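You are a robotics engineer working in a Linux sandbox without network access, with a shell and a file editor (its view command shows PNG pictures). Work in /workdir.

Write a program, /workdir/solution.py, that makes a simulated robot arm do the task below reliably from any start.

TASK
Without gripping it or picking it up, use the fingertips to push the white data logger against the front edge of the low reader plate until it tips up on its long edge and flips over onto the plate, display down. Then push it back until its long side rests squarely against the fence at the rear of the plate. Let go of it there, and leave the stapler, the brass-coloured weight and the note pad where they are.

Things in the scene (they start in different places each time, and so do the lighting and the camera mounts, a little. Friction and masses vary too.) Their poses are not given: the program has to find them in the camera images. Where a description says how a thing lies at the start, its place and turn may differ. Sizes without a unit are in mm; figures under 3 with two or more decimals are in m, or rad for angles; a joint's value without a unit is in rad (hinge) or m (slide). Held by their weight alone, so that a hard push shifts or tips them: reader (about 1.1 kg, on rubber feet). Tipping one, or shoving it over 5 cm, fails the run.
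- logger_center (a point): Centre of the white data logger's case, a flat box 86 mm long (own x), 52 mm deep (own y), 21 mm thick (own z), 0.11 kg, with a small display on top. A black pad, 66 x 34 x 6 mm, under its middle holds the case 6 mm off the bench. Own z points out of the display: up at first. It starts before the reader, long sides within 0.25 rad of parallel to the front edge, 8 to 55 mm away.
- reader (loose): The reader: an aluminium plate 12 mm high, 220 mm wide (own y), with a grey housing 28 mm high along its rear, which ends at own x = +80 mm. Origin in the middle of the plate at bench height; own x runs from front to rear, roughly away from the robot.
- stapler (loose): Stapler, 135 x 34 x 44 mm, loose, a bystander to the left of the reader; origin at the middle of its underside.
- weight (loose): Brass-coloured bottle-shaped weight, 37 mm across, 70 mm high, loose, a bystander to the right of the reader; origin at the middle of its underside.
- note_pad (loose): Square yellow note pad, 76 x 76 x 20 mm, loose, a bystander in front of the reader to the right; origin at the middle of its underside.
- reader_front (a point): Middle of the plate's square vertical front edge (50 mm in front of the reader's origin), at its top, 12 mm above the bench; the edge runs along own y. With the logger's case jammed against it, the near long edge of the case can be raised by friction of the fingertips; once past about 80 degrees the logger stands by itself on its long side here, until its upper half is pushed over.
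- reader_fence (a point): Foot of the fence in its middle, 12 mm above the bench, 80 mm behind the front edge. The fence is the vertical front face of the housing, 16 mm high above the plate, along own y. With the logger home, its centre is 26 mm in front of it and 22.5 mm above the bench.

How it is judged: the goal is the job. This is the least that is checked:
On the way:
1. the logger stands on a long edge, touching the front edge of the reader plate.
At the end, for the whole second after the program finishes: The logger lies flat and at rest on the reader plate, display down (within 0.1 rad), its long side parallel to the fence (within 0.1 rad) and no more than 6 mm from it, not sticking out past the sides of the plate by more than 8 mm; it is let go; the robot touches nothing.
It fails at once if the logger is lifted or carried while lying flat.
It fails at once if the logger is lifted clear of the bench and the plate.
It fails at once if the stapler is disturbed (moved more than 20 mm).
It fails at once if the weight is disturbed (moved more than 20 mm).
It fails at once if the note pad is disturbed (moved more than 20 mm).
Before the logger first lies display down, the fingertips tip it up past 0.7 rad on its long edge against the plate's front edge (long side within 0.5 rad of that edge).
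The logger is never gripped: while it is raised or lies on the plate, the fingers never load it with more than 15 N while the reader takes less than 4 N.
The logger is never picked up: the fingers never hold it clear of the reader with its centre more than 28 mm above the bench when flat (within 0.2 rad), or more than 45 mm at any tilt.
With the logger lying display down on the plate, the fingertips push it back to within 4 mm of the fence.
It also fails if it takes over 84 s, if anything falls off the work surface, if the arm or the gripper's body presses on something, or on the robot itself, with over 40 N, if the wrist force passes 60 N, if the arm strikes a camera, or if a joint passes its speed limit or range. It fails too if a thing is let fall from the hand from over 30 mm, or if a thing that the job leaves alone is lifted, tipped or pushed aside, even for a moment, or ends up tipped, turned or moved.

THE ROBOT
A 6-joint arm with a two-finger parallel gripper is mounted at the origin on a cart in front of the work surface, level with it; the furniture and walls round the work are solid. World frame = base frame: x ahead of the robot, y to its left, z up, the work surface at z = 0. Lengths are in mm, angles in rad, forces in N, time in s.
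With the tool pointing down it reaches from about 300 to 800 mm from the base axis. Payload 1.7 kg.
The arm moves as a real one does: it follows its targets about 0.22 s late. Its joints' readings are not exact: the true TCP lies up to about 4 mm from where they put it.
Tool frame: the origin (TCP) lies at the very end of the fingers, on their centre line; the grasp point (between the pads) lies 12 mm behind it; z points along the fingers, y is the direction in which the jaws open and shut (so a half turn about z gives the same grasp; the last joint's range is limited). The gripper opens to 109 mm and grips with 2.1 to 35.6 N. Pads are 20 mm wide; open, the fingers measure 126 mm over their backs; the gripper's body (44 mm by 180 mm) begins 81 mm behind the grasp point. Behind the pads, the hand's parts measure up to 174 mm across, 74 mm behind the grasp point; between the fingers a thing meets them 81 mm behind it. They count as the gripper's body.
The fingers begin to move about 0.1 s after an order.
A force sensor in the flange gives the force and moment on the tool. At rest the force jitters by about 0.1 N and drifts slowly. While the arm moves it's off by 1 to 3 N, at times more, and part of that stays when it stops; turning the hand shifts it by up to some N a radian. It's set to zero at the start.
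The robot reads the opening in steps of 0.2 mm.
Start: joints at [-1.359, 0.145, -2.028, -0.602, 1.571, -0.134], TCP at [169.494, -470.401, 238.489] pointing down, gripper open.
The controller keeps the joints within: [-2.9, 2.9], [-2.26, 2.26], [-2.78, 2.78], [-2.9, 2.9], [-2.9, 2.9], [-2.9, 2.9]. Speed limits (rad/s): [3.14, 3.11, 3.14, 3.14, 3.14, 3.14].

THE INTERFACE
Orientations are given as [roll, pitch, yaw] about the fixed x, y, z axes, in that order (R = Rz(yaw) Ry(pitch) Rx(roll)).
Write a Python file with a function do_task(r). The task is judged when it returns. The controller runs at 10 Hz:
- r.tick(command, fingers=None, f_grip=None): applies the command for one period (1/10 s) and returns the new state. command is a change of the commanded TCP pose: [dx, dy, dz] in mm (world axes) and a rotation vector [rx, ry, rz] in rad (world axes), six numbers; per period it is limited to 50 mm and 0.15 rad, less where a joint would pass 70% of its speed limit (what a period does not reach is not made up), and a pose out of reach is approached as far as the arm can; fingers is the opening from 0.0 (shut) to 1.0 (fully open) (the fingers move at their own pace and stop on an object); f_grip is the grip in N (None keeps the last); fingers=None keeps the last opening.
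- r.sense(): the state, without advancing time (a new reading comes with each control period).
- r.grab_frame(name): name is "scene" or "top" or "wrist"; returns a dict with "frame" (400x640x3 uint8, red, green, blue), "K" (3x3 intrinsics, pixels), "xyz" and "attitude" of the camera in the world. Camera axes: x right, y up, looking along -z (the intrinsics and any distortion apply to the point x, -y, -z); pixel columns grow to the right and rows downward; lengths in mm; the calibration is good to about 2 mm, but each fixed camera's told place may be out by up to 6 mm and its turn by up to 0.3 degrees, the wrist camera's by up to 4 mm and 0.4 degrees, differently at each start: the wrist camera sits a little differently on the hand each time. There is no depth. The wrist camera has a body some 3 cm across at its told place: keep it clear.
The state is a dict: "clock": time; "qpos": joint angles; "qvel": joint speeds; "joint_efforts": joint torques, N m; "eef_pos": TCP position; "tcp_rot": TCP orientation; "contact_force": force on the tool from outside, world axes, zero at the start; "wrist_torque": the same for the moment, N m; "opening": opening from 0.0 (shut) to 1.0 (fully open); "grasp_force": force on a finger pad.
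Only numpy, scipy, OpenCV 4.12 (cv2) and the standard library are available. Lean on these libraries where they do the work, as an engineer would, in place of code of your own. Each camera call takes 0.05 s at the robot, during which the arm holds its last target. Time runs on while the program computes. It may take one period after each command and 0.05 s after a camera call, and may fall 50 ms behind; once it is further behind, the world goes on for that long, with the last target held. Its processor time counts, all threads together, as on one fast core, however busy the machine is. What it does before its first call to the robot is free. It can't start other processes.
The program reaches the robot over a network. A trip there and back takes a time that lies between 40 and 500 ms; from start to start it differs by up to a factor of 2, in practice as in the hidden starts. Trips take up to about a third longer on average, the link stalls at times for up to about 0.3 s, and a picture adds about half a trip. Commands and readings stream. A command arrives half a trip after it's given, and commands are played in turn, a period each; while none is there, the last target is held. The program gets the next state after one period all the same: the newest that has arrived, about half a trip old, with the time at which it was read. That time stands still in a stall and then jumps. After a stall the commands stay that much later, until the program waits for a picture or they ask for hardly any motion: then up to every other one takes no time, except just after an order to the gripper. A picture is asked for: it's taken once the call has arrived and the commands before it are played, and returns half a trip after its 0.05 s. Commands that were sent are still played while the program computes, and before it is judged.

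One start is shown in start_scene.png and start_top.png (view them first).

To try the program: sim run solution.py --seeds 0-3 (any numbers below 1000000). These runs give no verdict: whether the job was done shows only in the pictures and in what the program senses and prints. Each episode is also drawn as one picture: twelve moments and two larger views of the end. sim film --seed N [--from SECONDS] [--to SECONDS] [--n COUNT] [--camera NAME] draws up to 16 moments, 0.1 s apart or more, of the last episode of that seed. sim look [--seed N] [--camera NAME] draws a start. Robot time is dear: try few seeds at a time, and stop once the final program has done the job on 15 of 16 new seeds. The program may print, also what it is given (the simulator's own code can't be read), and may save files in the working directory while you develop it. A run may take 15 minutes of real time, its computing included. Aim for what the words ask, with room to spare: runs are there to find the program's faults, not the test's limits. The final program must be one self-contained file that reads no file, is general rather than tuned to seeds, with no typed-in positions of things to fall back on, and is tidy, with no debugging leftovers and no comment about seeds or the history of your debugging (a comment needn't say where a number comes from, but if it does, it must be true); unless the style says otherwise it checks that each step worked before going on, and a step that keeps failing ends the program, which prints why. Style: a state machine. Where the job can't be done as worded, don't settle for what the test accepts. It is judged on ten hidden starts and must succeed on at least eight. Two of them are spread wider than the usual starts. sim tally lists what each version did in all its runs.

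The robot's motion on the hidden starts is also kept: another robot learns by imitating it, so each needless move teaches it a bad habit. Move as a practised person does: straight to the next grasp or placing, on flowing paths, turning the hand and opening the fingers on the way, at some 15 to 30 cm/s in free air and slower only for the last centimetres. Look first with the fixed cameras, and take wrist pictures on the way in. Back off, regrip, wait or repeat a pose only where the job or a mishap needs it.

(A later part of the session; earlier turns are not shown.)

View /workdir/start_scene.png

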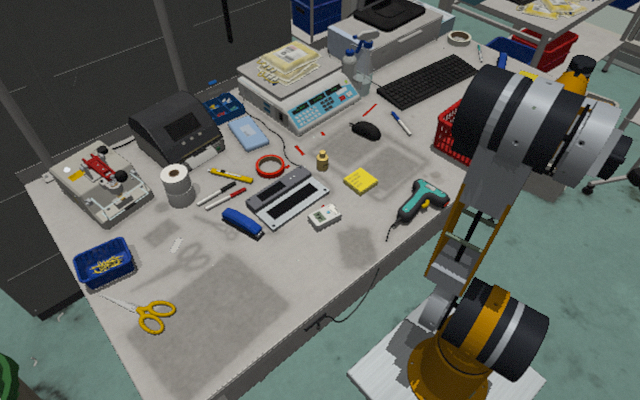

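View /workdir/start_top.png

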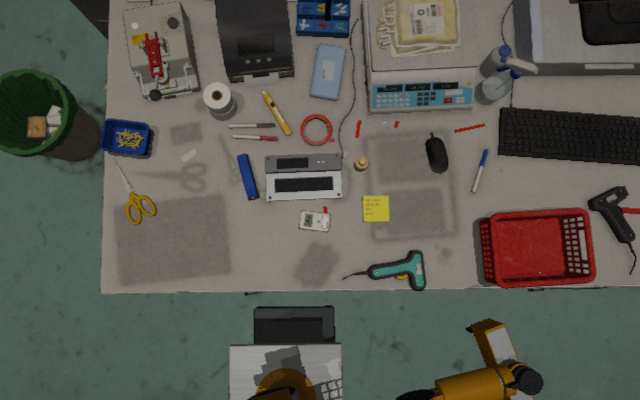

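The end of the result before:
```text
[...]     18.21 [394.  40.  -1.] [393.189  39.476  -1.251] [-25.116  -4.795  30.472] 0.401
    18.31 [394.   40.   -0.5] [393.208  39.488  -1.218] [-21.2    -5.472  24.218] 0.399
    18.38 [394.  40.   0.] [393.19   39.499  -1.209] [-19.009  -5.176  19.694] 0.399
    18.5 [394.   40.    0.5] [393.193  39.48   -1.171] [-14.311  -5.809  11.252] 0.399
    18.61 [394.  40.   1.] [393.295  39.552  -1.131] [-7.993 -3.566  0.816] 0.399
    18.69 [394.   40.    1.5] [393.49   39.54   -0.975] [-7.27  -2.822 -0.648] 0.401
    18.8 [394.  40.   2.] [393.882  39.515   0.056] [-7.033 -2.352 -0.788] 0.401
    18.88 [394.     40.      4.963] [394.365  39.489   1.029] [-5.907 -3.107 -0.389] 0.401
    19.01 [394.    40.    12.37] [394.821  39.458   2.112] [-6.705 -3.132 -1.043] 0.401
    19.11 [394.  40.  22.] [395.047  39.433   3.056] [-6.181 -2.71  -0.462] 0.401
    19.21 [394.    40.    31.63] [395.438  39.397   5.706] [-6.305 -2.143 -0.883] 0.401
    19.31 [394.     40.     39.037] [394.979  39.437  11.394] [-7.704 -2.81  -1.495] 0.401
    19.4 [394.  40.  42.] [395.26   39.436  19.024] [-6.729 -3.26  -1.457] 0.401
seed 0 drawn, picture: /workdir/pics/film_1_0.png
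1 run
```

```bash
cd /workdir; python3 -c "
import cv2,numpy as np,pickle
from scipy.spatial.transform import Rotation as Rot
np.set_printoptions(precision=3,suppress=True)
fr,log=pickle.load(open('d/ex1.pkl','rb'))
g=lambda n:fr[n]['frame'][...,::-1]
cv2.imwrite('z.png',np.vstack([np.hstack([g('wrist'+i),g('scene'+i),g('top'+i)]) for i in '123']))
for i in '123':
  s=fr['s'+i];R=Rot.from_euler('xyz',s['tcp_rot']);w=fr['wrist'+i]
  print(R.inv().apply(w['xyz']-s['eef_pos']),(R.inv()*Rot.from_euler('xyz',w['attitude'])).as_matrix(),s['qpos'])
print(fr['top'].keys())
"
```

View /workdir/z.png

View /workdir/pics/film_1_0.png

```text
[  81.606   -5.552 -162.847] [[ 0.001  0.956  0.292]
 [ 1.    -0.001 -0.001]
 [-0.     0.292 -0.956]] [-0.199  0.221 -2.368 -1.018  1.571 -0.198]
[  81.603   -5.526 -162.855] [[ 0.     0.956  0.292]
 [ 1.    -0.    -0.001]
 [-0.     0.292 -0.956]] [-0.199  0.53  -2.441 -1.401  1.571 -0.198]
[  81.604   -5.507 -162.858] [[ 0.     0.956  0.292]
 [ 1.    -0.    -0.001]
 [-0.     0.292 -0.956]] [-0.07   0.896 -2.594 -1.923  1.571 -0.07 ]
dict_keys(['frame', 'K', 'xyz', 'attitude'])
```

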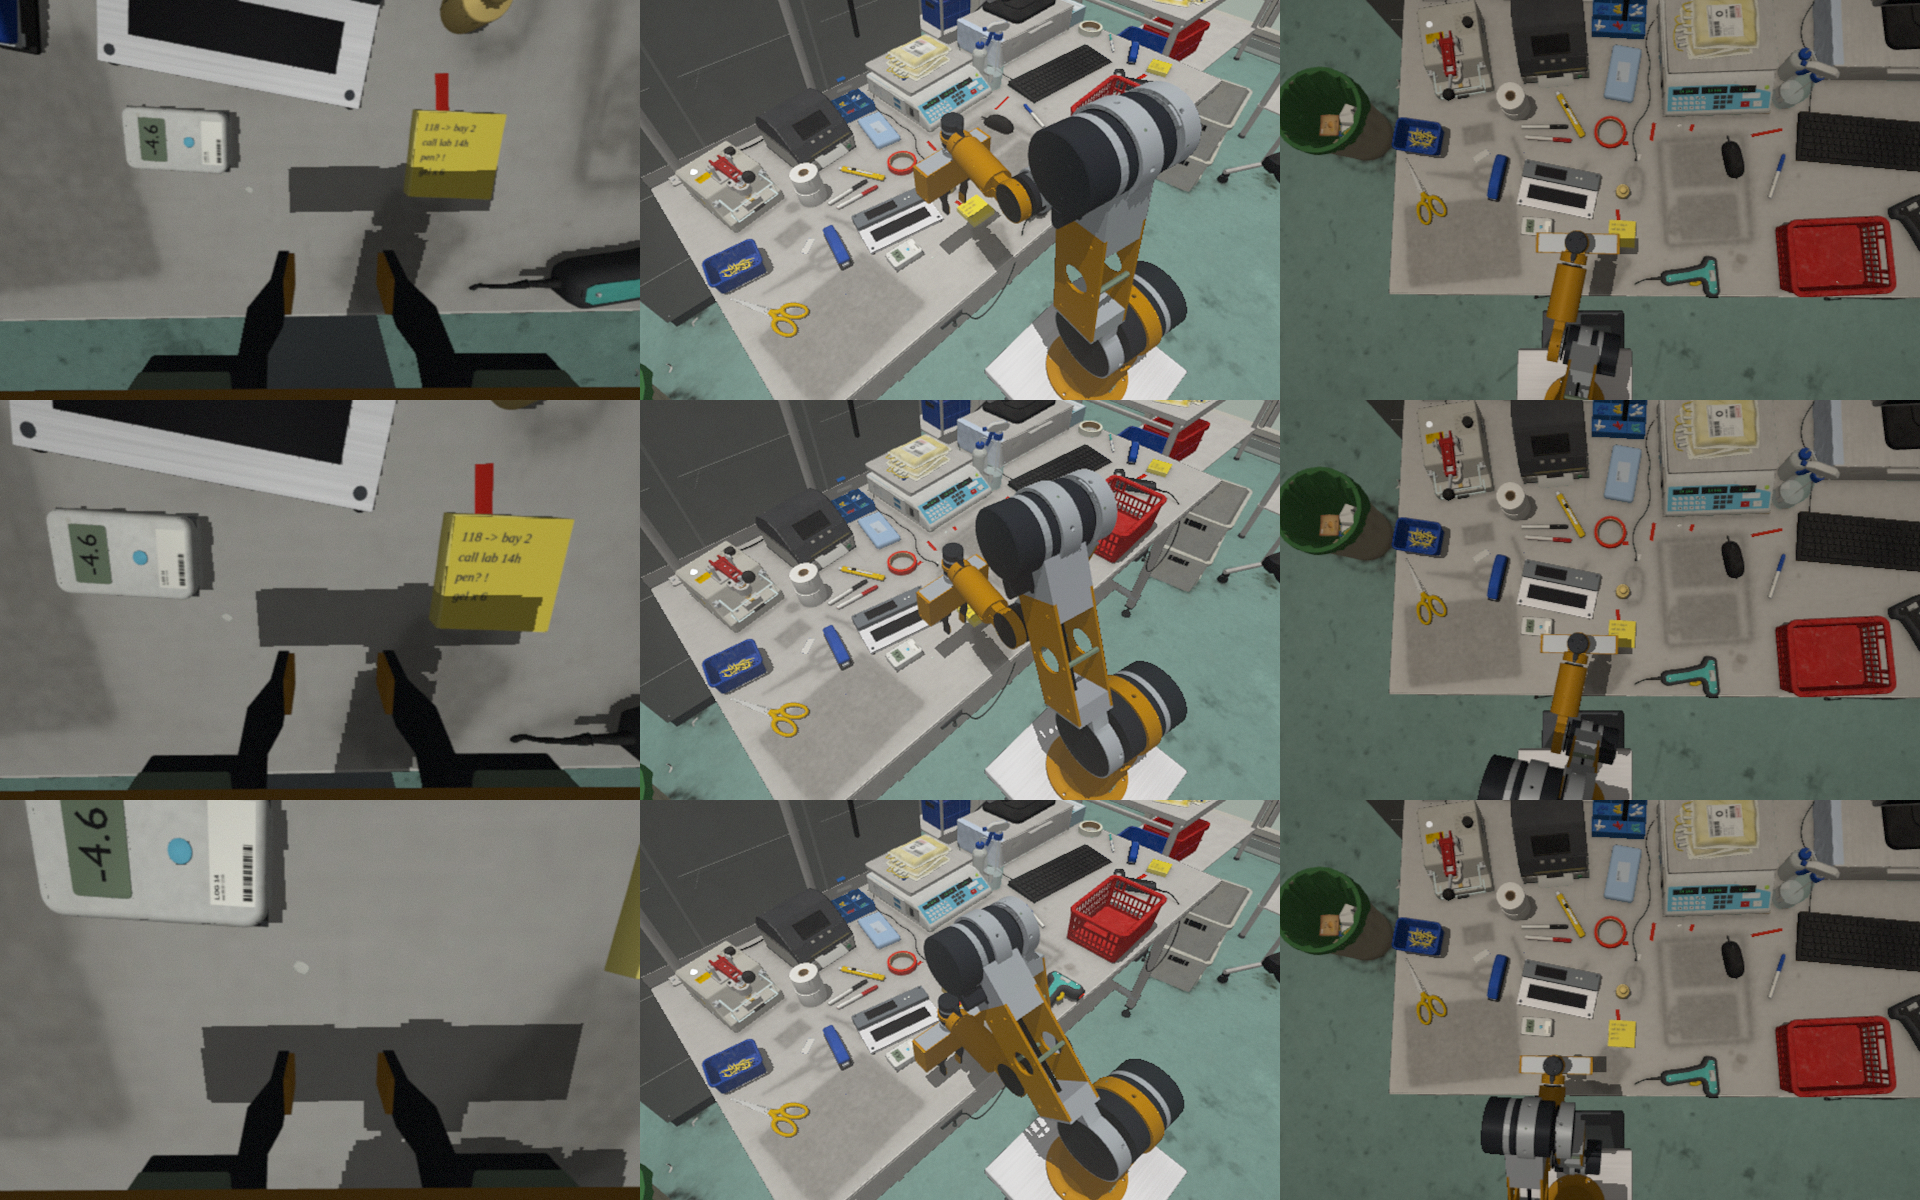

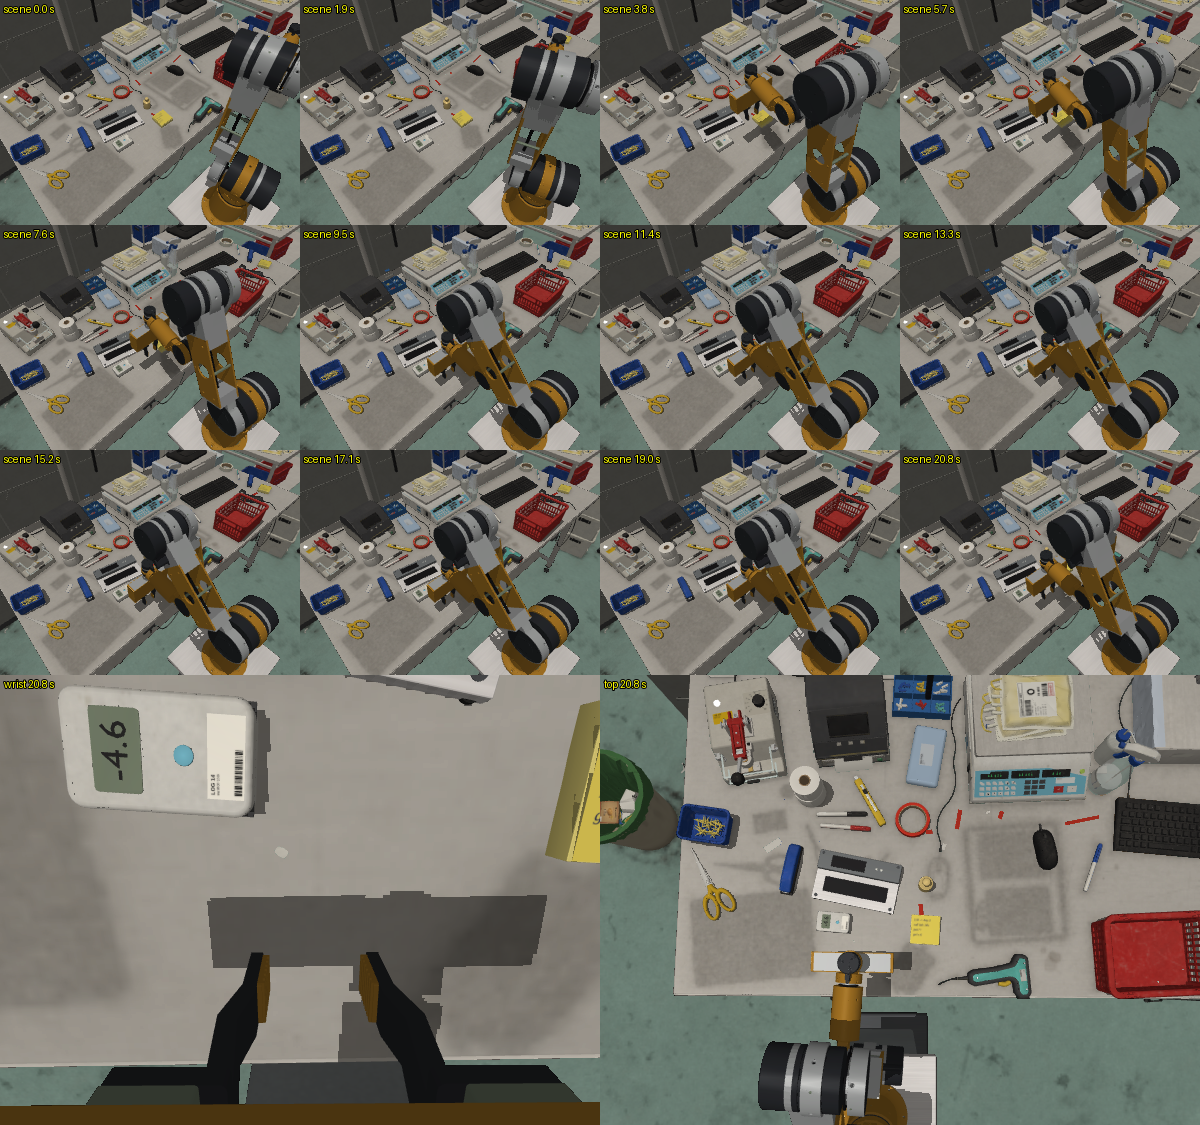

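```bash
cd /workdir; cat > kin.py <<'E'
import cv2,numpy as np,pickle
from scipy.spatial.transform import Rotation as Rot
from scipy.optimize import least_squares
np.set_printoptions(precision=3,suppress=True)
fr,log=pickle.load(open('d/ex1.pkl','rb'))
g=lambda n:fr[n]['frame'][...,::-1]
f=lambda a:cv2.resize(np.uint8(255*(a/255.)**0.6),None,fx=6,fy=6,interpolation=cv2.INTER_CUBIC)
cv2.imwrite('z.png',np.vstack([np.hstack([f(g('wrist')[235:385,130:250]),f(g('wrist')[235:385,415:535])]),f(g('wrist3')[235:385,215:455])]))
Q=np.array([s['qpos'] for p,s in log]);X=np.array([s['eef_pos'] for p,s in log])
def fk(p,q):
    a,b,c,d,h=p
    r=a*np.sin(q[:,1])+b*np.sin(q[:,1]-q[:,2])+c*np.sin(q[:,1]-q[:,2]+q[:,3]); z=h+a*np.cos(q[:,1])+b*np.cos(q[:,1]-q[:,2])
    return np.c_[r*np.cos(q[:,0])-d*np.sin(q[:,0]),r*np.sin(q[:,0])+d*np.cos(q[:,0]),z]
o=least_squares(lambda p:(fk(p,Q)-X).ravel(),[400,300,100,60,0]);print(o.x,np.abs(o.fun).max(),o.fun.std())
print(Q[::10]);
E
python3 kin.py
```

View /workdir/z.png

```text
[360.465 290.515 204.175  66.814  46.399] 1.5521427397213472 0.41200570676542697
[[-1.359  0.146 -2.029 -0.602  1.571 -0.134]
 [-1.226  0.045 -2.203 -0.677  1.571 -0.199]
 [-0.681 -0.027 -2.466 -0.875  1.571 -0.226]
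 [-0.224  0.198 -2.386 -1.013  1.571 -0.199]
 [-0.199  0.222 -2.368 -1.021  1.571 -0.198]
 [-0.199  0.522 -2.438 -1.387  1.571 -0.198]
 [-0.19   0.547 -2.456 -1.434  1.571 -0.191]
 [-0.073  0.831 -2.6   -1.858  1.571 -0.074]
 [-0.07   0.839 -2.602 -1.871  1.571 -0.07 ]
 [-0.07   0.852 -2.602 -1.882  1.571 -0.07 ]
 [-0.07   0.865 -2.598 -1.893  1.571 -0.07 ]
 [-0.07   0.877 -2.597 -1.903  1.571 -0.07 ]
 [-0.07   0.89  -2.594 -1.914  1.571 -0.07 ]
 [-0.07   0.896 -2.594 -1.923  1.571 -0.07 ]
 [-0.07   0.897 -2.588 -1.922  1.571 -0.07 ]
 [-0.07   0.893 -2.586 -1.912  1.57  -0.069]
 [-0.07   0.885 -2.583 -1.896  1.571 -0.069]]
```

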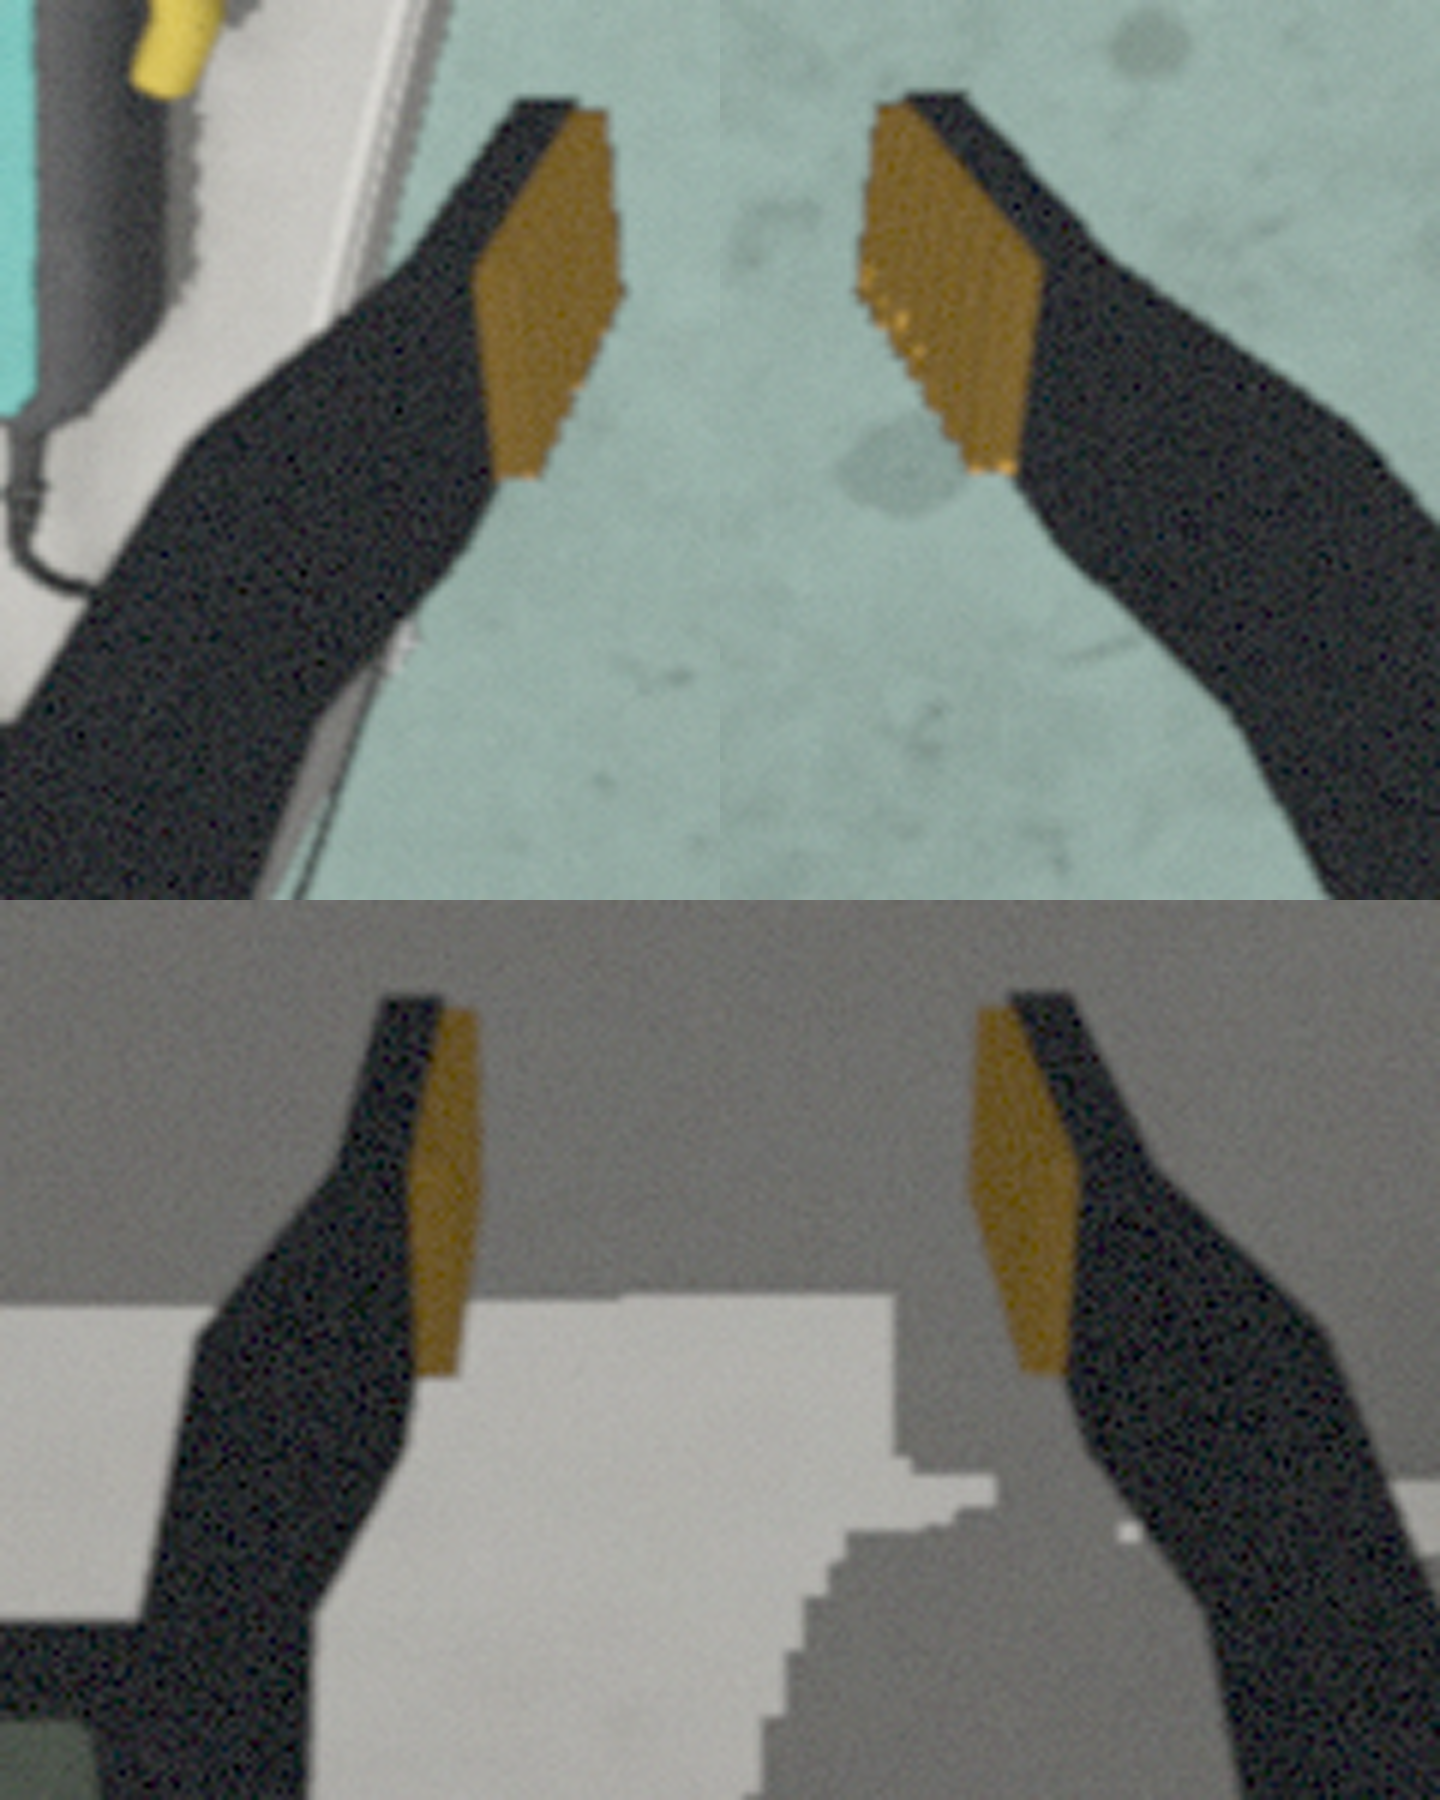

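```bash
cd /workdir; cat > rect.py <<'E'
import cv2,numpy as np,pickle
from scipy.spatial.transform import Rotation as Rot
np.set_printoptions(precision=3,suppress=True)
fr,log=pickle.load(open('d/ex1.pkl','rb'))
def proj(f,P):
    c=Rot.from_euler('xyz',f['attitude']).inv().apply(P.reshape(-1,3)-f['xyz'])*[1,-1,-1]
    u=c@f['K'].T; return (u[:,:2]/u[:,2:]).reshape(P.shape[:-1]+(2,))
def rect(f,z,x0,x1,y0,y1,s):
    X,Y=np.meshgrid(np.arange(x1,x0,-s),np.arange(y1,y0,-s),indexing='ij')
    u=proj(f,np.dstack([X,Y,X*0+z])).astype('f4'); return cv2.remap(f['frame'],u[...,0],u[...,1],cv2.INTER_CUBIC)[...,::-1]
cv2.imwrite('z.png',np.vstack([np.hstack([rect(fr[n],z,450,680,-80,200,1/3) for z in (12,27)]) for n in ('top','wrist1')]))
E
python3 rect.py
```

View /workdir/z.png

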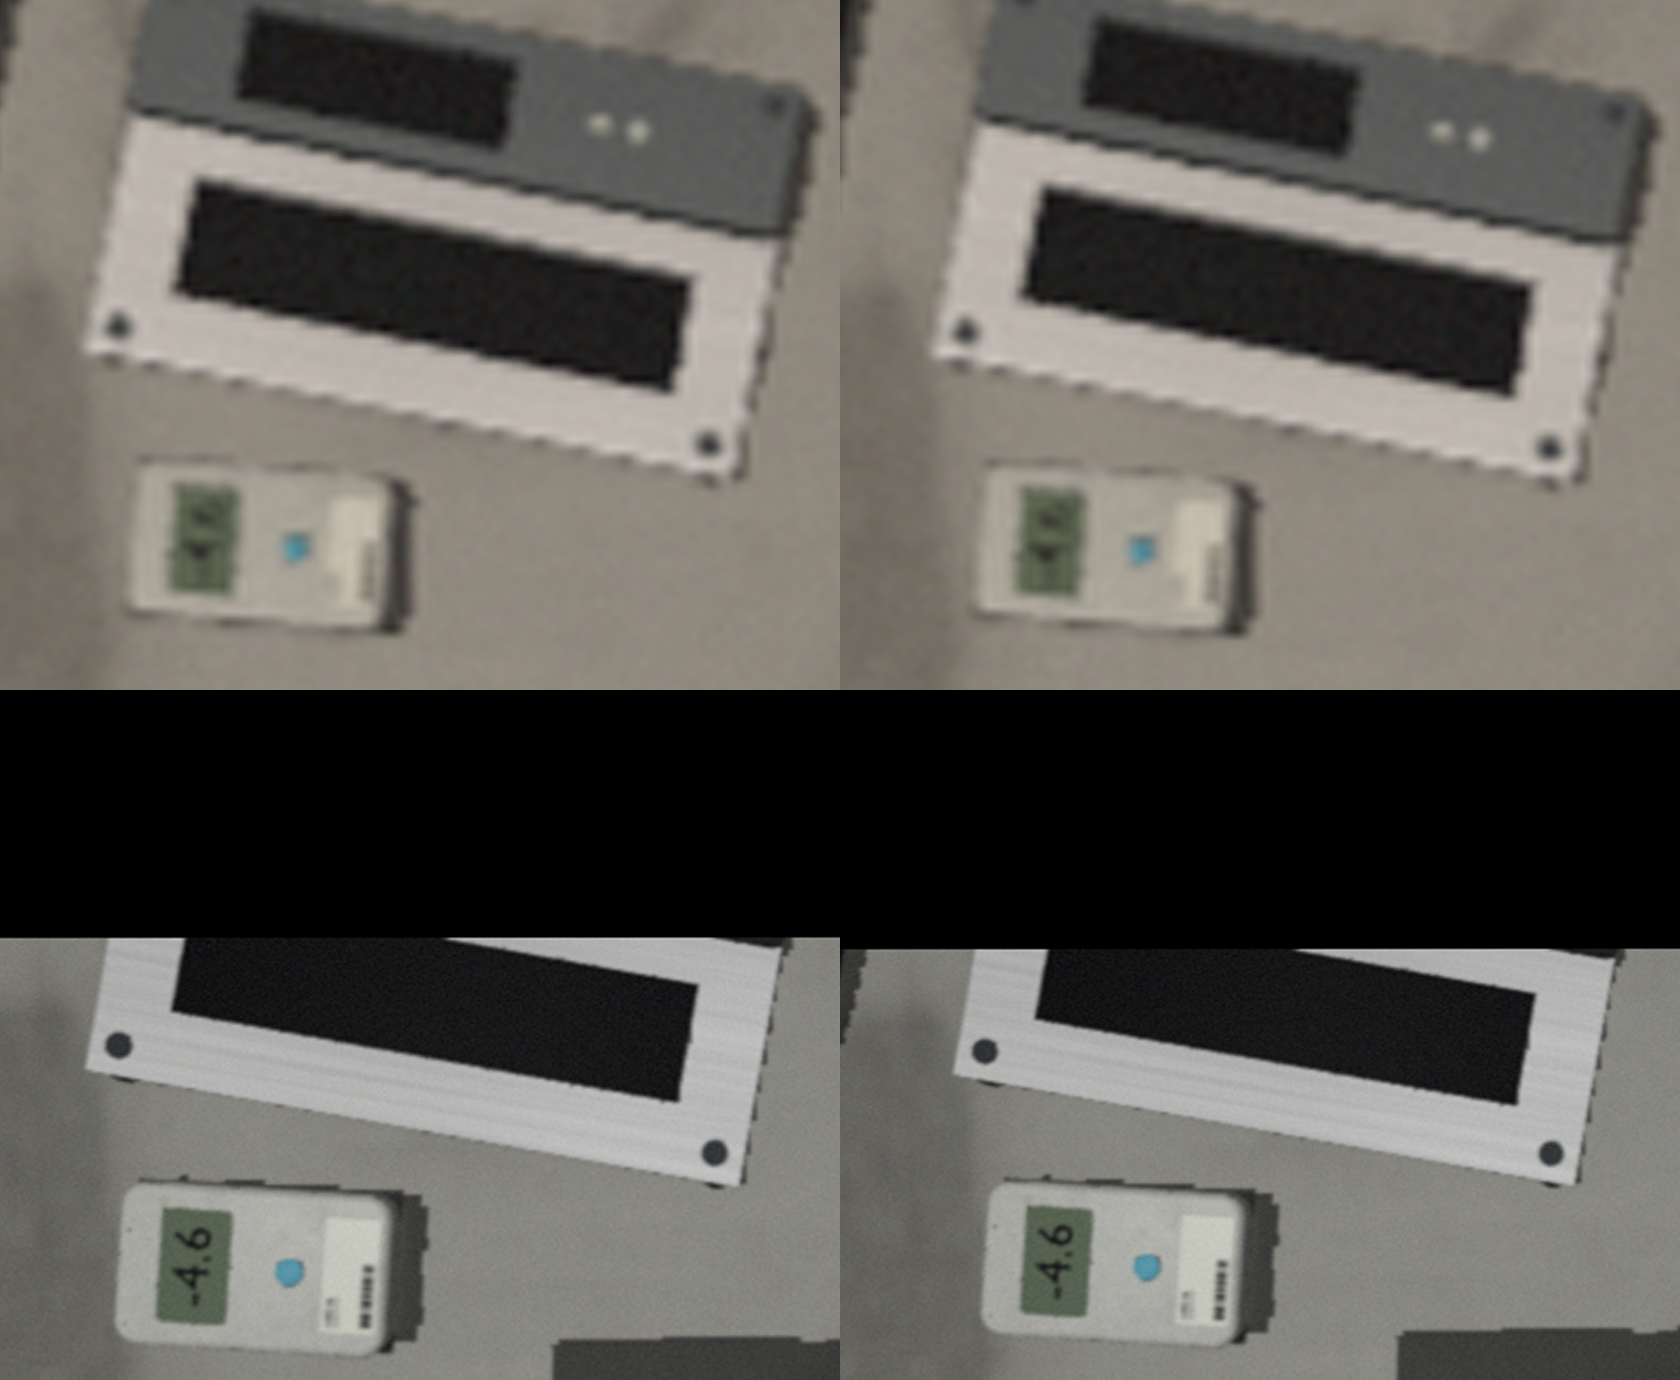

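```bash
cd /workdir; cat > meas.py <<'E'
from rect import *
# pad corners and plate markings
f=fr['wrist']; im=f['frame'].astype(float)
s0=log[0][1]; R=Rot.from_euler('xyz',s0['tcp_rot'])
def back(f,s,u,v,y):
    R=Rot.from_euler('xyz',s['tcp_rot']); o=R.inv().apply(f['xyz']-s['eef_pos'])
    d=R.inv().apply(Rot.from_euler('xyz',f['attitude']).apply(np.linalg.solve(f['K'],[u,v,1])*[1,-1,-1]))
    return o+d*(y-o[1])/d[1]
L=lambda a,b:(130+(a+.5)/6-.5,235+(b+.5)/6-.5); Rr=lambda a,b:(415+(a-720+.5)/6-.5,235+(b+.5)/6-.5)
for p in [(605,110),(623,293),(540,477)]: print(back(f,s0,*L(*p),-54.5))
for p in [(878,105),(858,290),(972,472)]: print(back(f,s0,*Rr(*p),54.5))
for p in [(572,110),(473,268),(497,478)]: print(back(f,s0,*L(*p),-57.5))
for p in [(910,105),(1043,268),(1015,472)]: print(back(f,s0,*Rr(*p),57.5))
print(f['frame'][285,215:230],f['frame'][285,435:462])
f=fr['wrist1']
def rect2(f,z,c,yaw,u0,u1,v0,v1,s):
    U,V=np.meshgrid(np.arange(u1,u0,-s),np.arange(v1,v0,-s),indexing='ij')
    X=c[0]+U*np.cos(yaw)-V*np.sin(yaw);Y=c[1]+U*np.sin(yaw)+V*np.cos(yaw)
    u=proj(f,np.dstack([X,Y,X*0+z])).astype('f4'); return cv2.remap(f['frame'],u[...,0],u[...,1],cv2.INTER_CUBIC)[...,::-1]
a=rect2(f,10.8,(534,62),-0.175,-10,90,-120,120,1/6)
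b=rect2(fr['wrist2'],25.8,(487.5,116),-0.035,-35,35,-60,60,1/12)
cv2.imwrite('z.png',np.vstack([a[:,:1440],b[:,:1440]]))
E
python3 meas.py
```

View /workdir/z.png

```text
[  3.235 -54.5     1.398]
[-15.563 -54.5     2.054]
[-16.478 -54.5   -24.496]
[ 8.125 54.5   -7.837]
[-9.298 54.5   -8.05 ]
[ -9.395  54.5   -33.859]
[  3.146 -57.5     1.582]
[  3.009 -57.5   -25.818]
[-15.753 -57.5   -25.649]
[ 7.764 57.5   -7.075]
[  7.767  57.5   -34.079]
[ -9.113  57.5   -34.259]
[[84 57 23]
 [75 53 15]
 [71 49 14]
 [77 54 20]
 [77 55 18]
 [73 48 10]
 [73 48 17]
 [73 52 13]
 [70 47  9]
 [71 50 15]
 [73 52 13]
 [77 54 22]
 [75 52 15]
 [78 54 18]
 [72 52 18]] [[107 137 126]
 [ 98 130 121]
 [ 89 111 100]
 [ 75  78  61]
 [ 79  69  47]
 [ 76  53  23]
 [ 92  64  14]
 [ 98  66  19]
 [ 82  55  15]
 [ 75  52  19]
 [ 76  54  19]
 [ 72  50  13]
 [ 70  48  12]
 [ 71  50  14]
 [ 75  50  17]
 [ 73  52  16]
 [ 70  48  15]
 [ 76  54  20]
 [ 70  45   8]
 [ 67  45   8]
 [ 71  47  13]
 [ 84  58  21]
 [ 76  55  21]
 [ 69  50  16]
 [ 69  48  13]
 [ 77  52  14]
 [ 77  53  16]]
```

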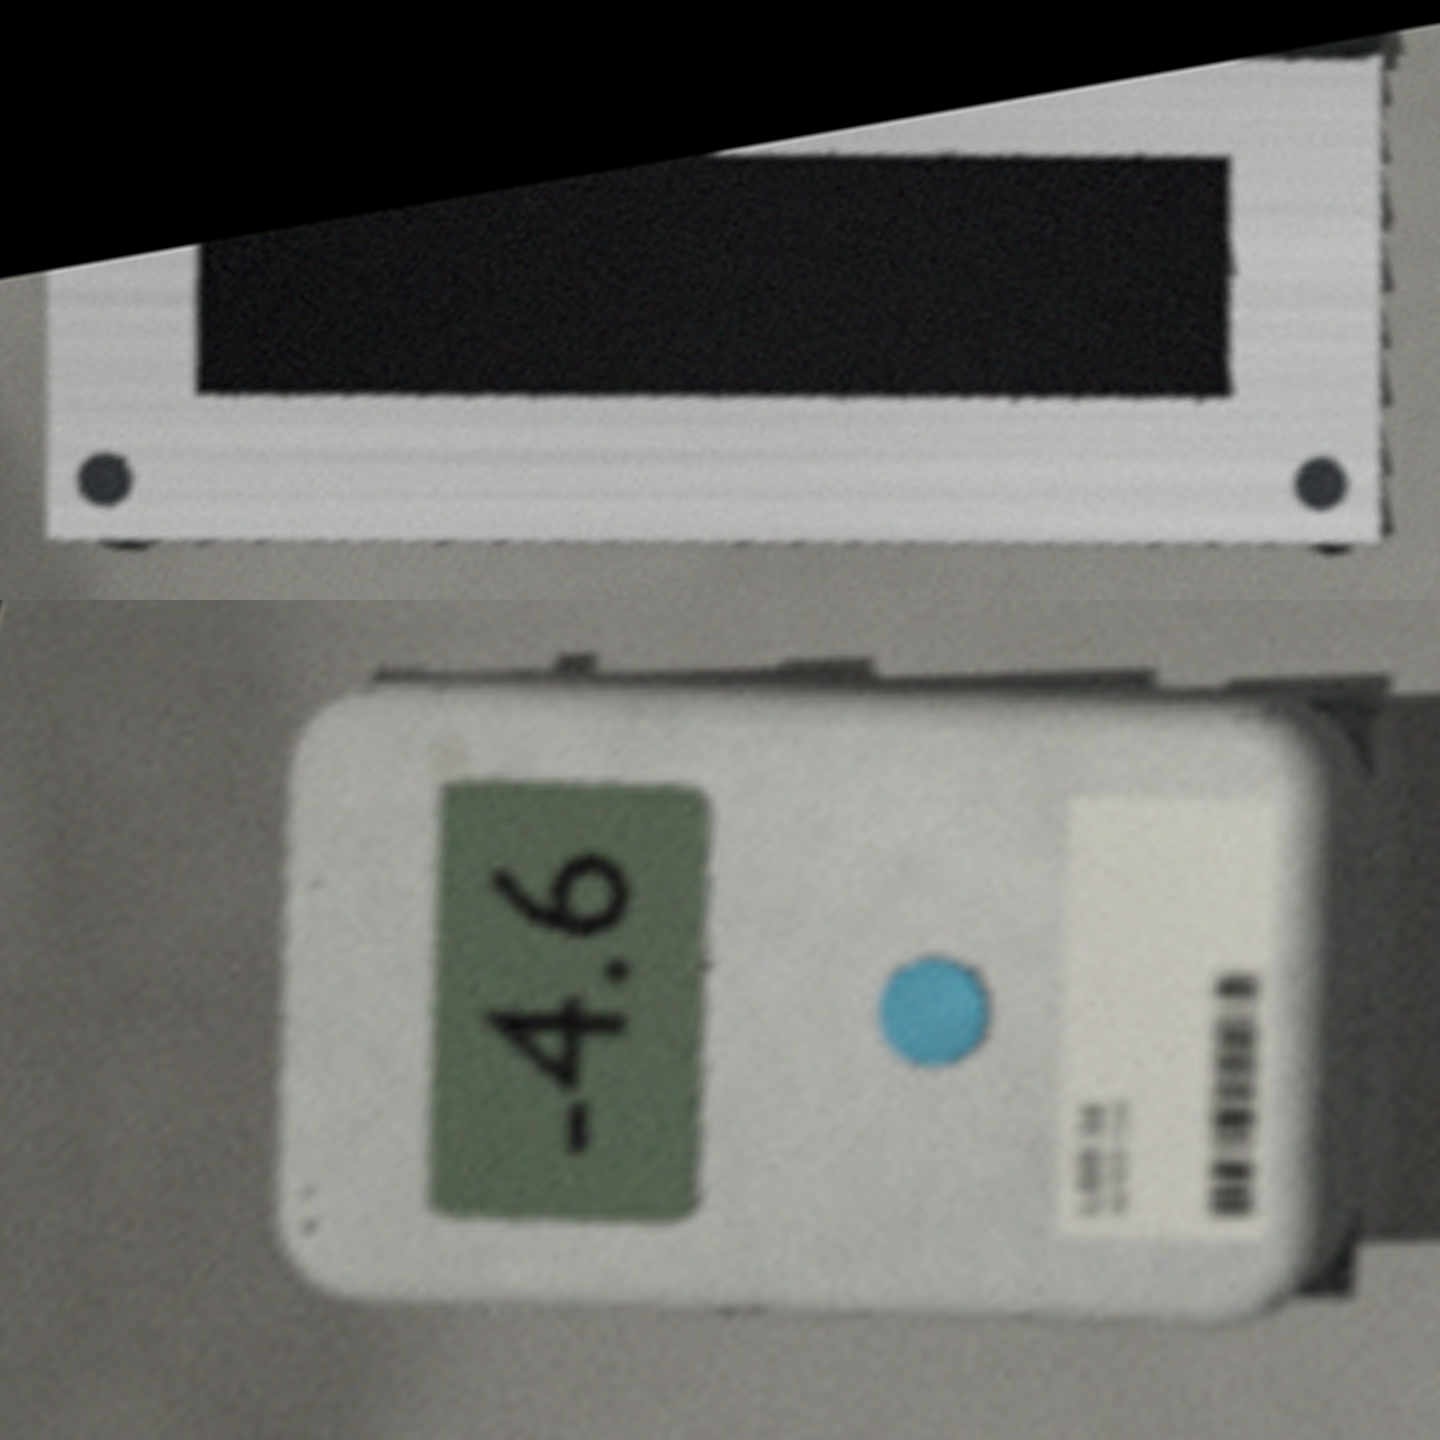

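```bash
cd /workdir; cat > vision.py <<'E'
import itertools
from collections import namedtuple

import cv2
import numpy as np
from scipy.ndimage import map_coordinates
from scipy.optimize import least_squares
from scipy.spatial.transform import Rotation

cv2.setNumThreads(1)

# Lengths are in mm, angles in rad, forces in N, speeds in mm/s.
CASE_LENGTH, CASE_DEPTH, CASE_THICKNESS = 86.0, 52.0, 21.0
PAD_LENGTH, PAD_DEPTH, PAD_HEIGHT = 66.0, 34.0, 6.0
PLATE_WIDTH, PLATE_HEIGHT, FENCE = 220.0, 12.0, 80.0
INLAY_FRONT, INLAY_REAR, INLAY_HALF_WIDTH = 24.0, 64.0, 85.0
JAW_TRAVEL = 109.0


class StepFailed(Exception):
    """A step did not have the effect it should have had."""


class Pose(namedtuple("Pose", "x y z yaw")):
    """A level frame: u points roughly away from the robot, v to the left, w up."""

    def rotation(self):
        return Rotation.from_euler("z", self.yaw).as_matrix()

    def to_world(self, points):
        return np.asarray(points, float) @ self.rotation().T + self[:3]

    def to_local(self, points):
        return (np.asarray(points, float) - self[:3]) @ self.rotation()

    def moved(self, u=0.0, v=0.0, w=0.0, turn=0.0):
        return Pose(*self.to_world([u, v, w]), self.yaw + turn)


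class View:
    """A picture and the camera that took it; `fix` corrects the told camera pose."""

    def __init__(self, shot, fix=np.zeros(4)):
        told = Rotation.from_euler("xyz", shot["attitude"])
        self.image, self.K = shot["frame"], np.asarray(shot["K"])
        self.origin = shot["xyz"] + told.apply(fix[:3])
        self.axes = (told * Rotation.from_euler("z", fix[3])).as_matrix() * [1, -1, -1]

    def project(self, points):
        rays = (points - self.origin) @ self.axes @ self.K.T
        return rays[..., :2] / rays[..., 2:]

    def lift(self, pixels, z):
        """World points at height z that are seen at the given pixels."""
        rays = np.c_[pixels, np.ones(len(pixels))] @ np.linalg.inv(self.K).T @ self.axes.T
        return self.origin + rays * (z - self.origin[2]) / rays[:, 2:]

    def plan(self, pose, half_size, step):
        """The level plane through `pose` seen from above: rows along u, columns along v."""
        n_u, n_v = (int(half / step) for half in half_size)
        corners = np.float32([[-n_u, -n_v], [-n_u, n_v], [n_u, n_v], [n_u, -n_v]])
        seen = self.project(pose.to_world(np.c_[corners * step, np.zeros(4)]))
        warp = cv2.getPerspectiveTransform(np.float32(seen), np.float32(corners[:, ::-1] + [n_v, n_u]))
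        return cv2.warpPerspective(self.image, warp, (2 * n_v + 1, 2 * n_u + 1),
                                   borderMode=cv2.BORDER_REPLICATE)


# A pattern is a list of patches (u_min, u_max, v_min, v_max, colour), painted in turn.
BENCH, WHITE, BLACK = (135, 135, 135), (180, 180, 180), (35, 35, 35)
READER_PATTERN = [
    (-8, 130, -118, 118, BENCH),
    (0, FENCE, -PLATE_WIDTH / 2, PLATE_WIDTH / 2, WHITE),
    (FENCE, 130, -PLATE_WIDTH / 2, PLATE_WIDTH / 2, (95, 95, 95)),
    (92, 120, -20, 75, BLACK),
    (INLAY_FRONT, INLAY_REAR, -INLAY_HALF_WIDTH, INLAY_HALF_WIDTH, BLACK),
]
DISPLAY_UP_PATTERN = [
    (-29, 29, -46, 46, BENCH),
    (-CASE_DEPTH / 2, CASE_DEPTH / 2, -CASE_LENGTH / 2, CASE_LENGTH / 2, (170, 170, 170)),
    (-18, 18, 8, 30, (85, 103, 80)),
    (-4, 4, -15, -7, (80, 155, 180)),
]
DISPLAY_DOWN_PATTERN = [
    (-23, 23, -40, 40, WHITE),
    (-PAD_DEPTH / 2, PAD_DEPTH / 2, -PAD_LENGTH / 2, PAD_LENGTH / 2, BLACK),
]


def features(image):
    """Log brightness and log colour ratios: the lighting only adds a constant to them."""
    red, green, blue = cv2.split(np.log(np.float32(image) + 12))
    return cv2.merge([green, 2.5 * (green - red), 1.5 * (green - blue)])


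def find_pattern(view, pattern, guess, reach, turns, step):
    """Best match within `reach` (u, v) of `guess`, over the given turns: (pose, score)."""
    half = np.abs([patch[:4] for patch in pattern]).max(0).reshape(2, 2).max(1)
    u0, u1, v0, v1, _ = pattern[0]
    centre = np.array([u0 + u1, v0 + v1]) / 2
    half = np.array([u1 - u0, v1 - v0]) / 2
    us, vs = (c + step * np.arange(-int(h / step), int(h / step) + 1) for c, h in zip(centre, half))
    template = np.full((len(us), len(vs), 3), pattern[0][4], float)
    for u0, u1, v0, v1, colour in pattern[1:]:
        cover = np.outer(np.clip(np.minimum(us - u0, u1 - us) / step + 0.5, 0, 1),
                         np.clip(np.minimum(vs - v0, v1 - vs) / step + 0.5, 0, 1))
        template += cover[..., None] * (colour - template)
    template = features(template)
    best = (guess, -1.0)
    for turn in turns:
        turned = guess.moved(turn=turn)
        plan = features(view.plan(turned.moved(*centre), half + reach, step))
        scores = cv2.matchTemplate(plan, template, cv2.TM_CCOEFF_NORMED)
        _, score, _, (column, row) = cv2.minMaxLoc(scores)
        if score > best[1]:
            shift = (np.array([row, column]) - (np.array(scores.shape) - 1) / 2) * step
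            best = (turned.moved(*shift), score)
    return best


def around(limit, step):
    return np.linspace(-limit, limit, 2 * round(limit / step) + 1)


def find_reader(view):
    """The reader anywhere in the arm's reach; its pose is that of the top of its front edge."""
    in_reach = Pose(550.0, 0.0, PLATE_HEIGHT, 0.0)
    rough, _ = find_pattern(view, READER_PATTERN, in_reach, (250, 350), around(0.7, 0.1), 5.0)
    reader, score = find_pattern(view, READER_PATTERN, rough, (10, 10), around(0.08, 0.02), 1.5)
    if score < 0.6:
        raise StepFailed(f"the reader is not to be seen (match {score:.2f})")
    return reader


def find_logger(view, reader):
    """The logger lying display up before the reader; its pose is that of the top of its case."""
    before = reader.moved(u=-60, w=PAD_HEIGHT + CASE_THICKNESS - PLATE_HEIGHT)
    turns = np.r_[around(0.5, 0.1), np.pi + around(0.5, 0.1)]
    rough, _ = find_pattern(view, DISPLAY_UP_PATTERN, before, (60, 120), turns, 2.5)
    logger, score = find_pattern(view, DISPLAY_UP_PATTERN, rough, (5, 5), around(0.1, 0.025), 1.0)
    print('logger score',score)
    if score < 0.5:
        raise StepFailed(f"no logger lies display up before the reader (match {score:.2f})")
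    return logger._replace(yaw=reader.yaw + (logger.yaw - reader.yaw + np.pi / 2) % np.pi - np.pi / 2)


def fit_reader(view, guess, reach=(14.0, 3.0, 2.0)):
    """Fit the reader's place, height and turn to the outline of its black inlay."""
    along = np.linspace(-INLAY_HALF_WIDTH + 8, INLAY_HALF_WIDTH - 8, 40)
    across = np.linspace(INLAY_FRONT + 4, INLAY_REAR - 4, 24)
    outline = np.array([(u, v, 0, side, 0, 0) for u, side in ((INLAY_FRONT, -1), (INLAY_REAR, 1)) for v in along]
                       + [(u, side * INLAY_HALF_WIDTH, 0, 0, side, 0) for side in (-1, 1) for u in across])
    grey = cv2.cvtColor(np.float32(view.image), cv2.COLOR_RGB2GRAY)
    pose = guess
    for limit in reach:
        offsets = np.arange(-limit - 2, limit + 2.01, 0.25)
        pixels = view.project(pose.to_world(outline[:, None, :3] + offsets[:, None] * outline[:, None, 3:]))
        profiles = map_coordinates(grey, [pixels[..., 1], pixels[..., 0]], order=1, cval=np.nan)
        rise = np.nan_to_num((profiles[:, 12:] - profiles[:, :-12]) / (profiles[:, :-12] + 20))
        edges, kept = [], []
        for i in np.flatnonzero(rise.max(1) > 0.6):
            window = slice(max(rise[i].argmax() - 2, 0), rise[i].argmax() + 15)
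            slope = np.diff(profiles[i, window])
            if np.isfinite(slope).all() and slope.sum() > 15:
                edges.append(slope @ (pixels[i, window][1:] + pixels[i, window][:-1]) / 2 / slope.sum())
                kept.append(i)
        if len(kept) < 40:
            raise StepFailed("the wrist camera does not see the reader's inlay")
        points, normals = outline[kept, :3], outline[kept, 3:]

        def misfit(p):
            return ((Pose(*p).to_local(view.lift(np.array(edges), p[2])) - points) * normals).sum(1)

        fit = least_squares(misfit, pose, loss="cauchy", f_scale=limit / 8, x_scale=[1, 1, 1, 0.01])
        pose = Pose(*fit.x)
    good = np.abs(fit.fun) < 0.6
    print('fit',len(kept),good.sum(),fit.fun[good].std())
    if min((good & (normals @ side > 0)).sum() for side in ([-1, 0, 0], [0, 1, 0], [0, -1, 0])) < 6:
        raise StepFailed("the outline of the reader's inlay does not fit the wrist picture")
    return pose


def calibrate_wrist_camera(shot, state):
    """Correction (shift, roll) of the told camera pose that puts the orange pads where they are seen."""
    hand = Rotation.from_euler("xyz", state["tcp_rot"])
    gap = state["opening"] * JAW_TRAVEL / 2
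    pads = [state["eef_pos"] + hand.apply(list(itertools.product((-9, 9), (side * gap, side * (gap + 3)), (-27, -0.5))))
            for side in (-1, 1)]

    def centres(fix):
        hulls = (cv2.moments(cv2.convexHull(np.float32(View(shot, fix).project(pad)))) for pad in pads)
        return np.array([(m["m10"] / m["m00"], m["m01"] / m["m00"]) for m in hulls])

    hsv = cv2.cvtColor(cv2.GaussianBlur(shot["frame"], (3, 3), 0), cv2.COLOR_RGB2HSV)
    orange = cv2.inRange(hsv, (8, 130, 32), (32, 255, 255))
    _, _, stats, blobs = cv2.connectedComponentsWithStats(cv2.morphologyEx(orange, cv2.MORPH_OPEN, np.ones((3, 3))))
    blobs = blobs[stats[:, cv2.CC_STAT_AREA] > 400]
    expected = centres(np.zeros(4))
    seen = np.array([blobs[np.linalg.norm(blobs - centre, axis=1).argmin()] for centre in expected])
    if np.abs(seen - expected).max() > 25:
        raise StepFailed("the wrist camera does not see the finger pads")
    units = np.array([1, 1, 1, 0.01])
    fit = least_squares(lambda p: (centres((p - 10) * units) - seen).ravel(), np.full(4, 10.0), diff_step=0.01)
    return (fit.x - 10) * units
E
cat > t1.py <<'E'
from vision import *
import pickle,time
np.set_printoptions(precision=3,suppress=True)
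fr,log=pickle.load(open('d/ex1.pkl','rb'))
t=time.time();v=View(fr['top']);rd=find_reader(v);print(rd,time.time()-t);lg=find_logger(v,rd);print(lg,time.time()-t)
fix=calibrate_wrist_camera(fr['wrist'],log[0][1]);print(fix,time.time()-t)
print(calibrate_wrist_camera(fr['wrist3'],fr['s3']))
for n in '12':
  v=View(fr['wrist'+n],fix)
  r2=fit_reader(v,rd);print(r2,time.time()-t);print(find_logger(v,r2),time.time()-t)
E
python3 t1.py
```

```text
Pose(x=np.float64(542.6168322870715), y=np.float64(64.24748115313758), z=np.float64(12.0), yaw=np.float64(-0.2)) 0.06323361396789551
logger score 0.7585340142250061
Pose(x=np.float64(497.40679897698647), y=np.float64(111.48695886702092), z=np.float64(27.0), yaw=np.float64(-0.09999999999999987)) 0.10574150085449219
[-1.452  3.893 -3.078 -0.005] 0.11391186714172363
[-1.745  4.077 -1.832 -0.   ]
fit 97 97 0.12987696436442484
Pose(x=np.float64(537.0207729182324), y=np.float64(63.47027296990753), z=np.float64(9.972218727534003), yaw=np.float64(-0.18418421953448022)) 0.13321900367736816
logger score 0.7646003365516663
Pose(x=np.float64(492.0657544238302), y=np.float64(109.90475561927133), z=np.float64(24.972218727534), yaw=np.float64(-0.08418421953448019)) 0.17586302757263184
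Traceback (most recent call last):
  File "/workdir/t1.py", line 10, in <module>
    r2=fit_reader(v,rd);print(r2,time.time()-t);print(find_logger(v,r2),time.time()-t)
  File "/workdir/vision.py", line 167, in fit_reader
    raise StepFailed("the wrist camera does not see the reader's inlay")
vision.StepFailed: the wrist camera does not see the reader's inlay
```

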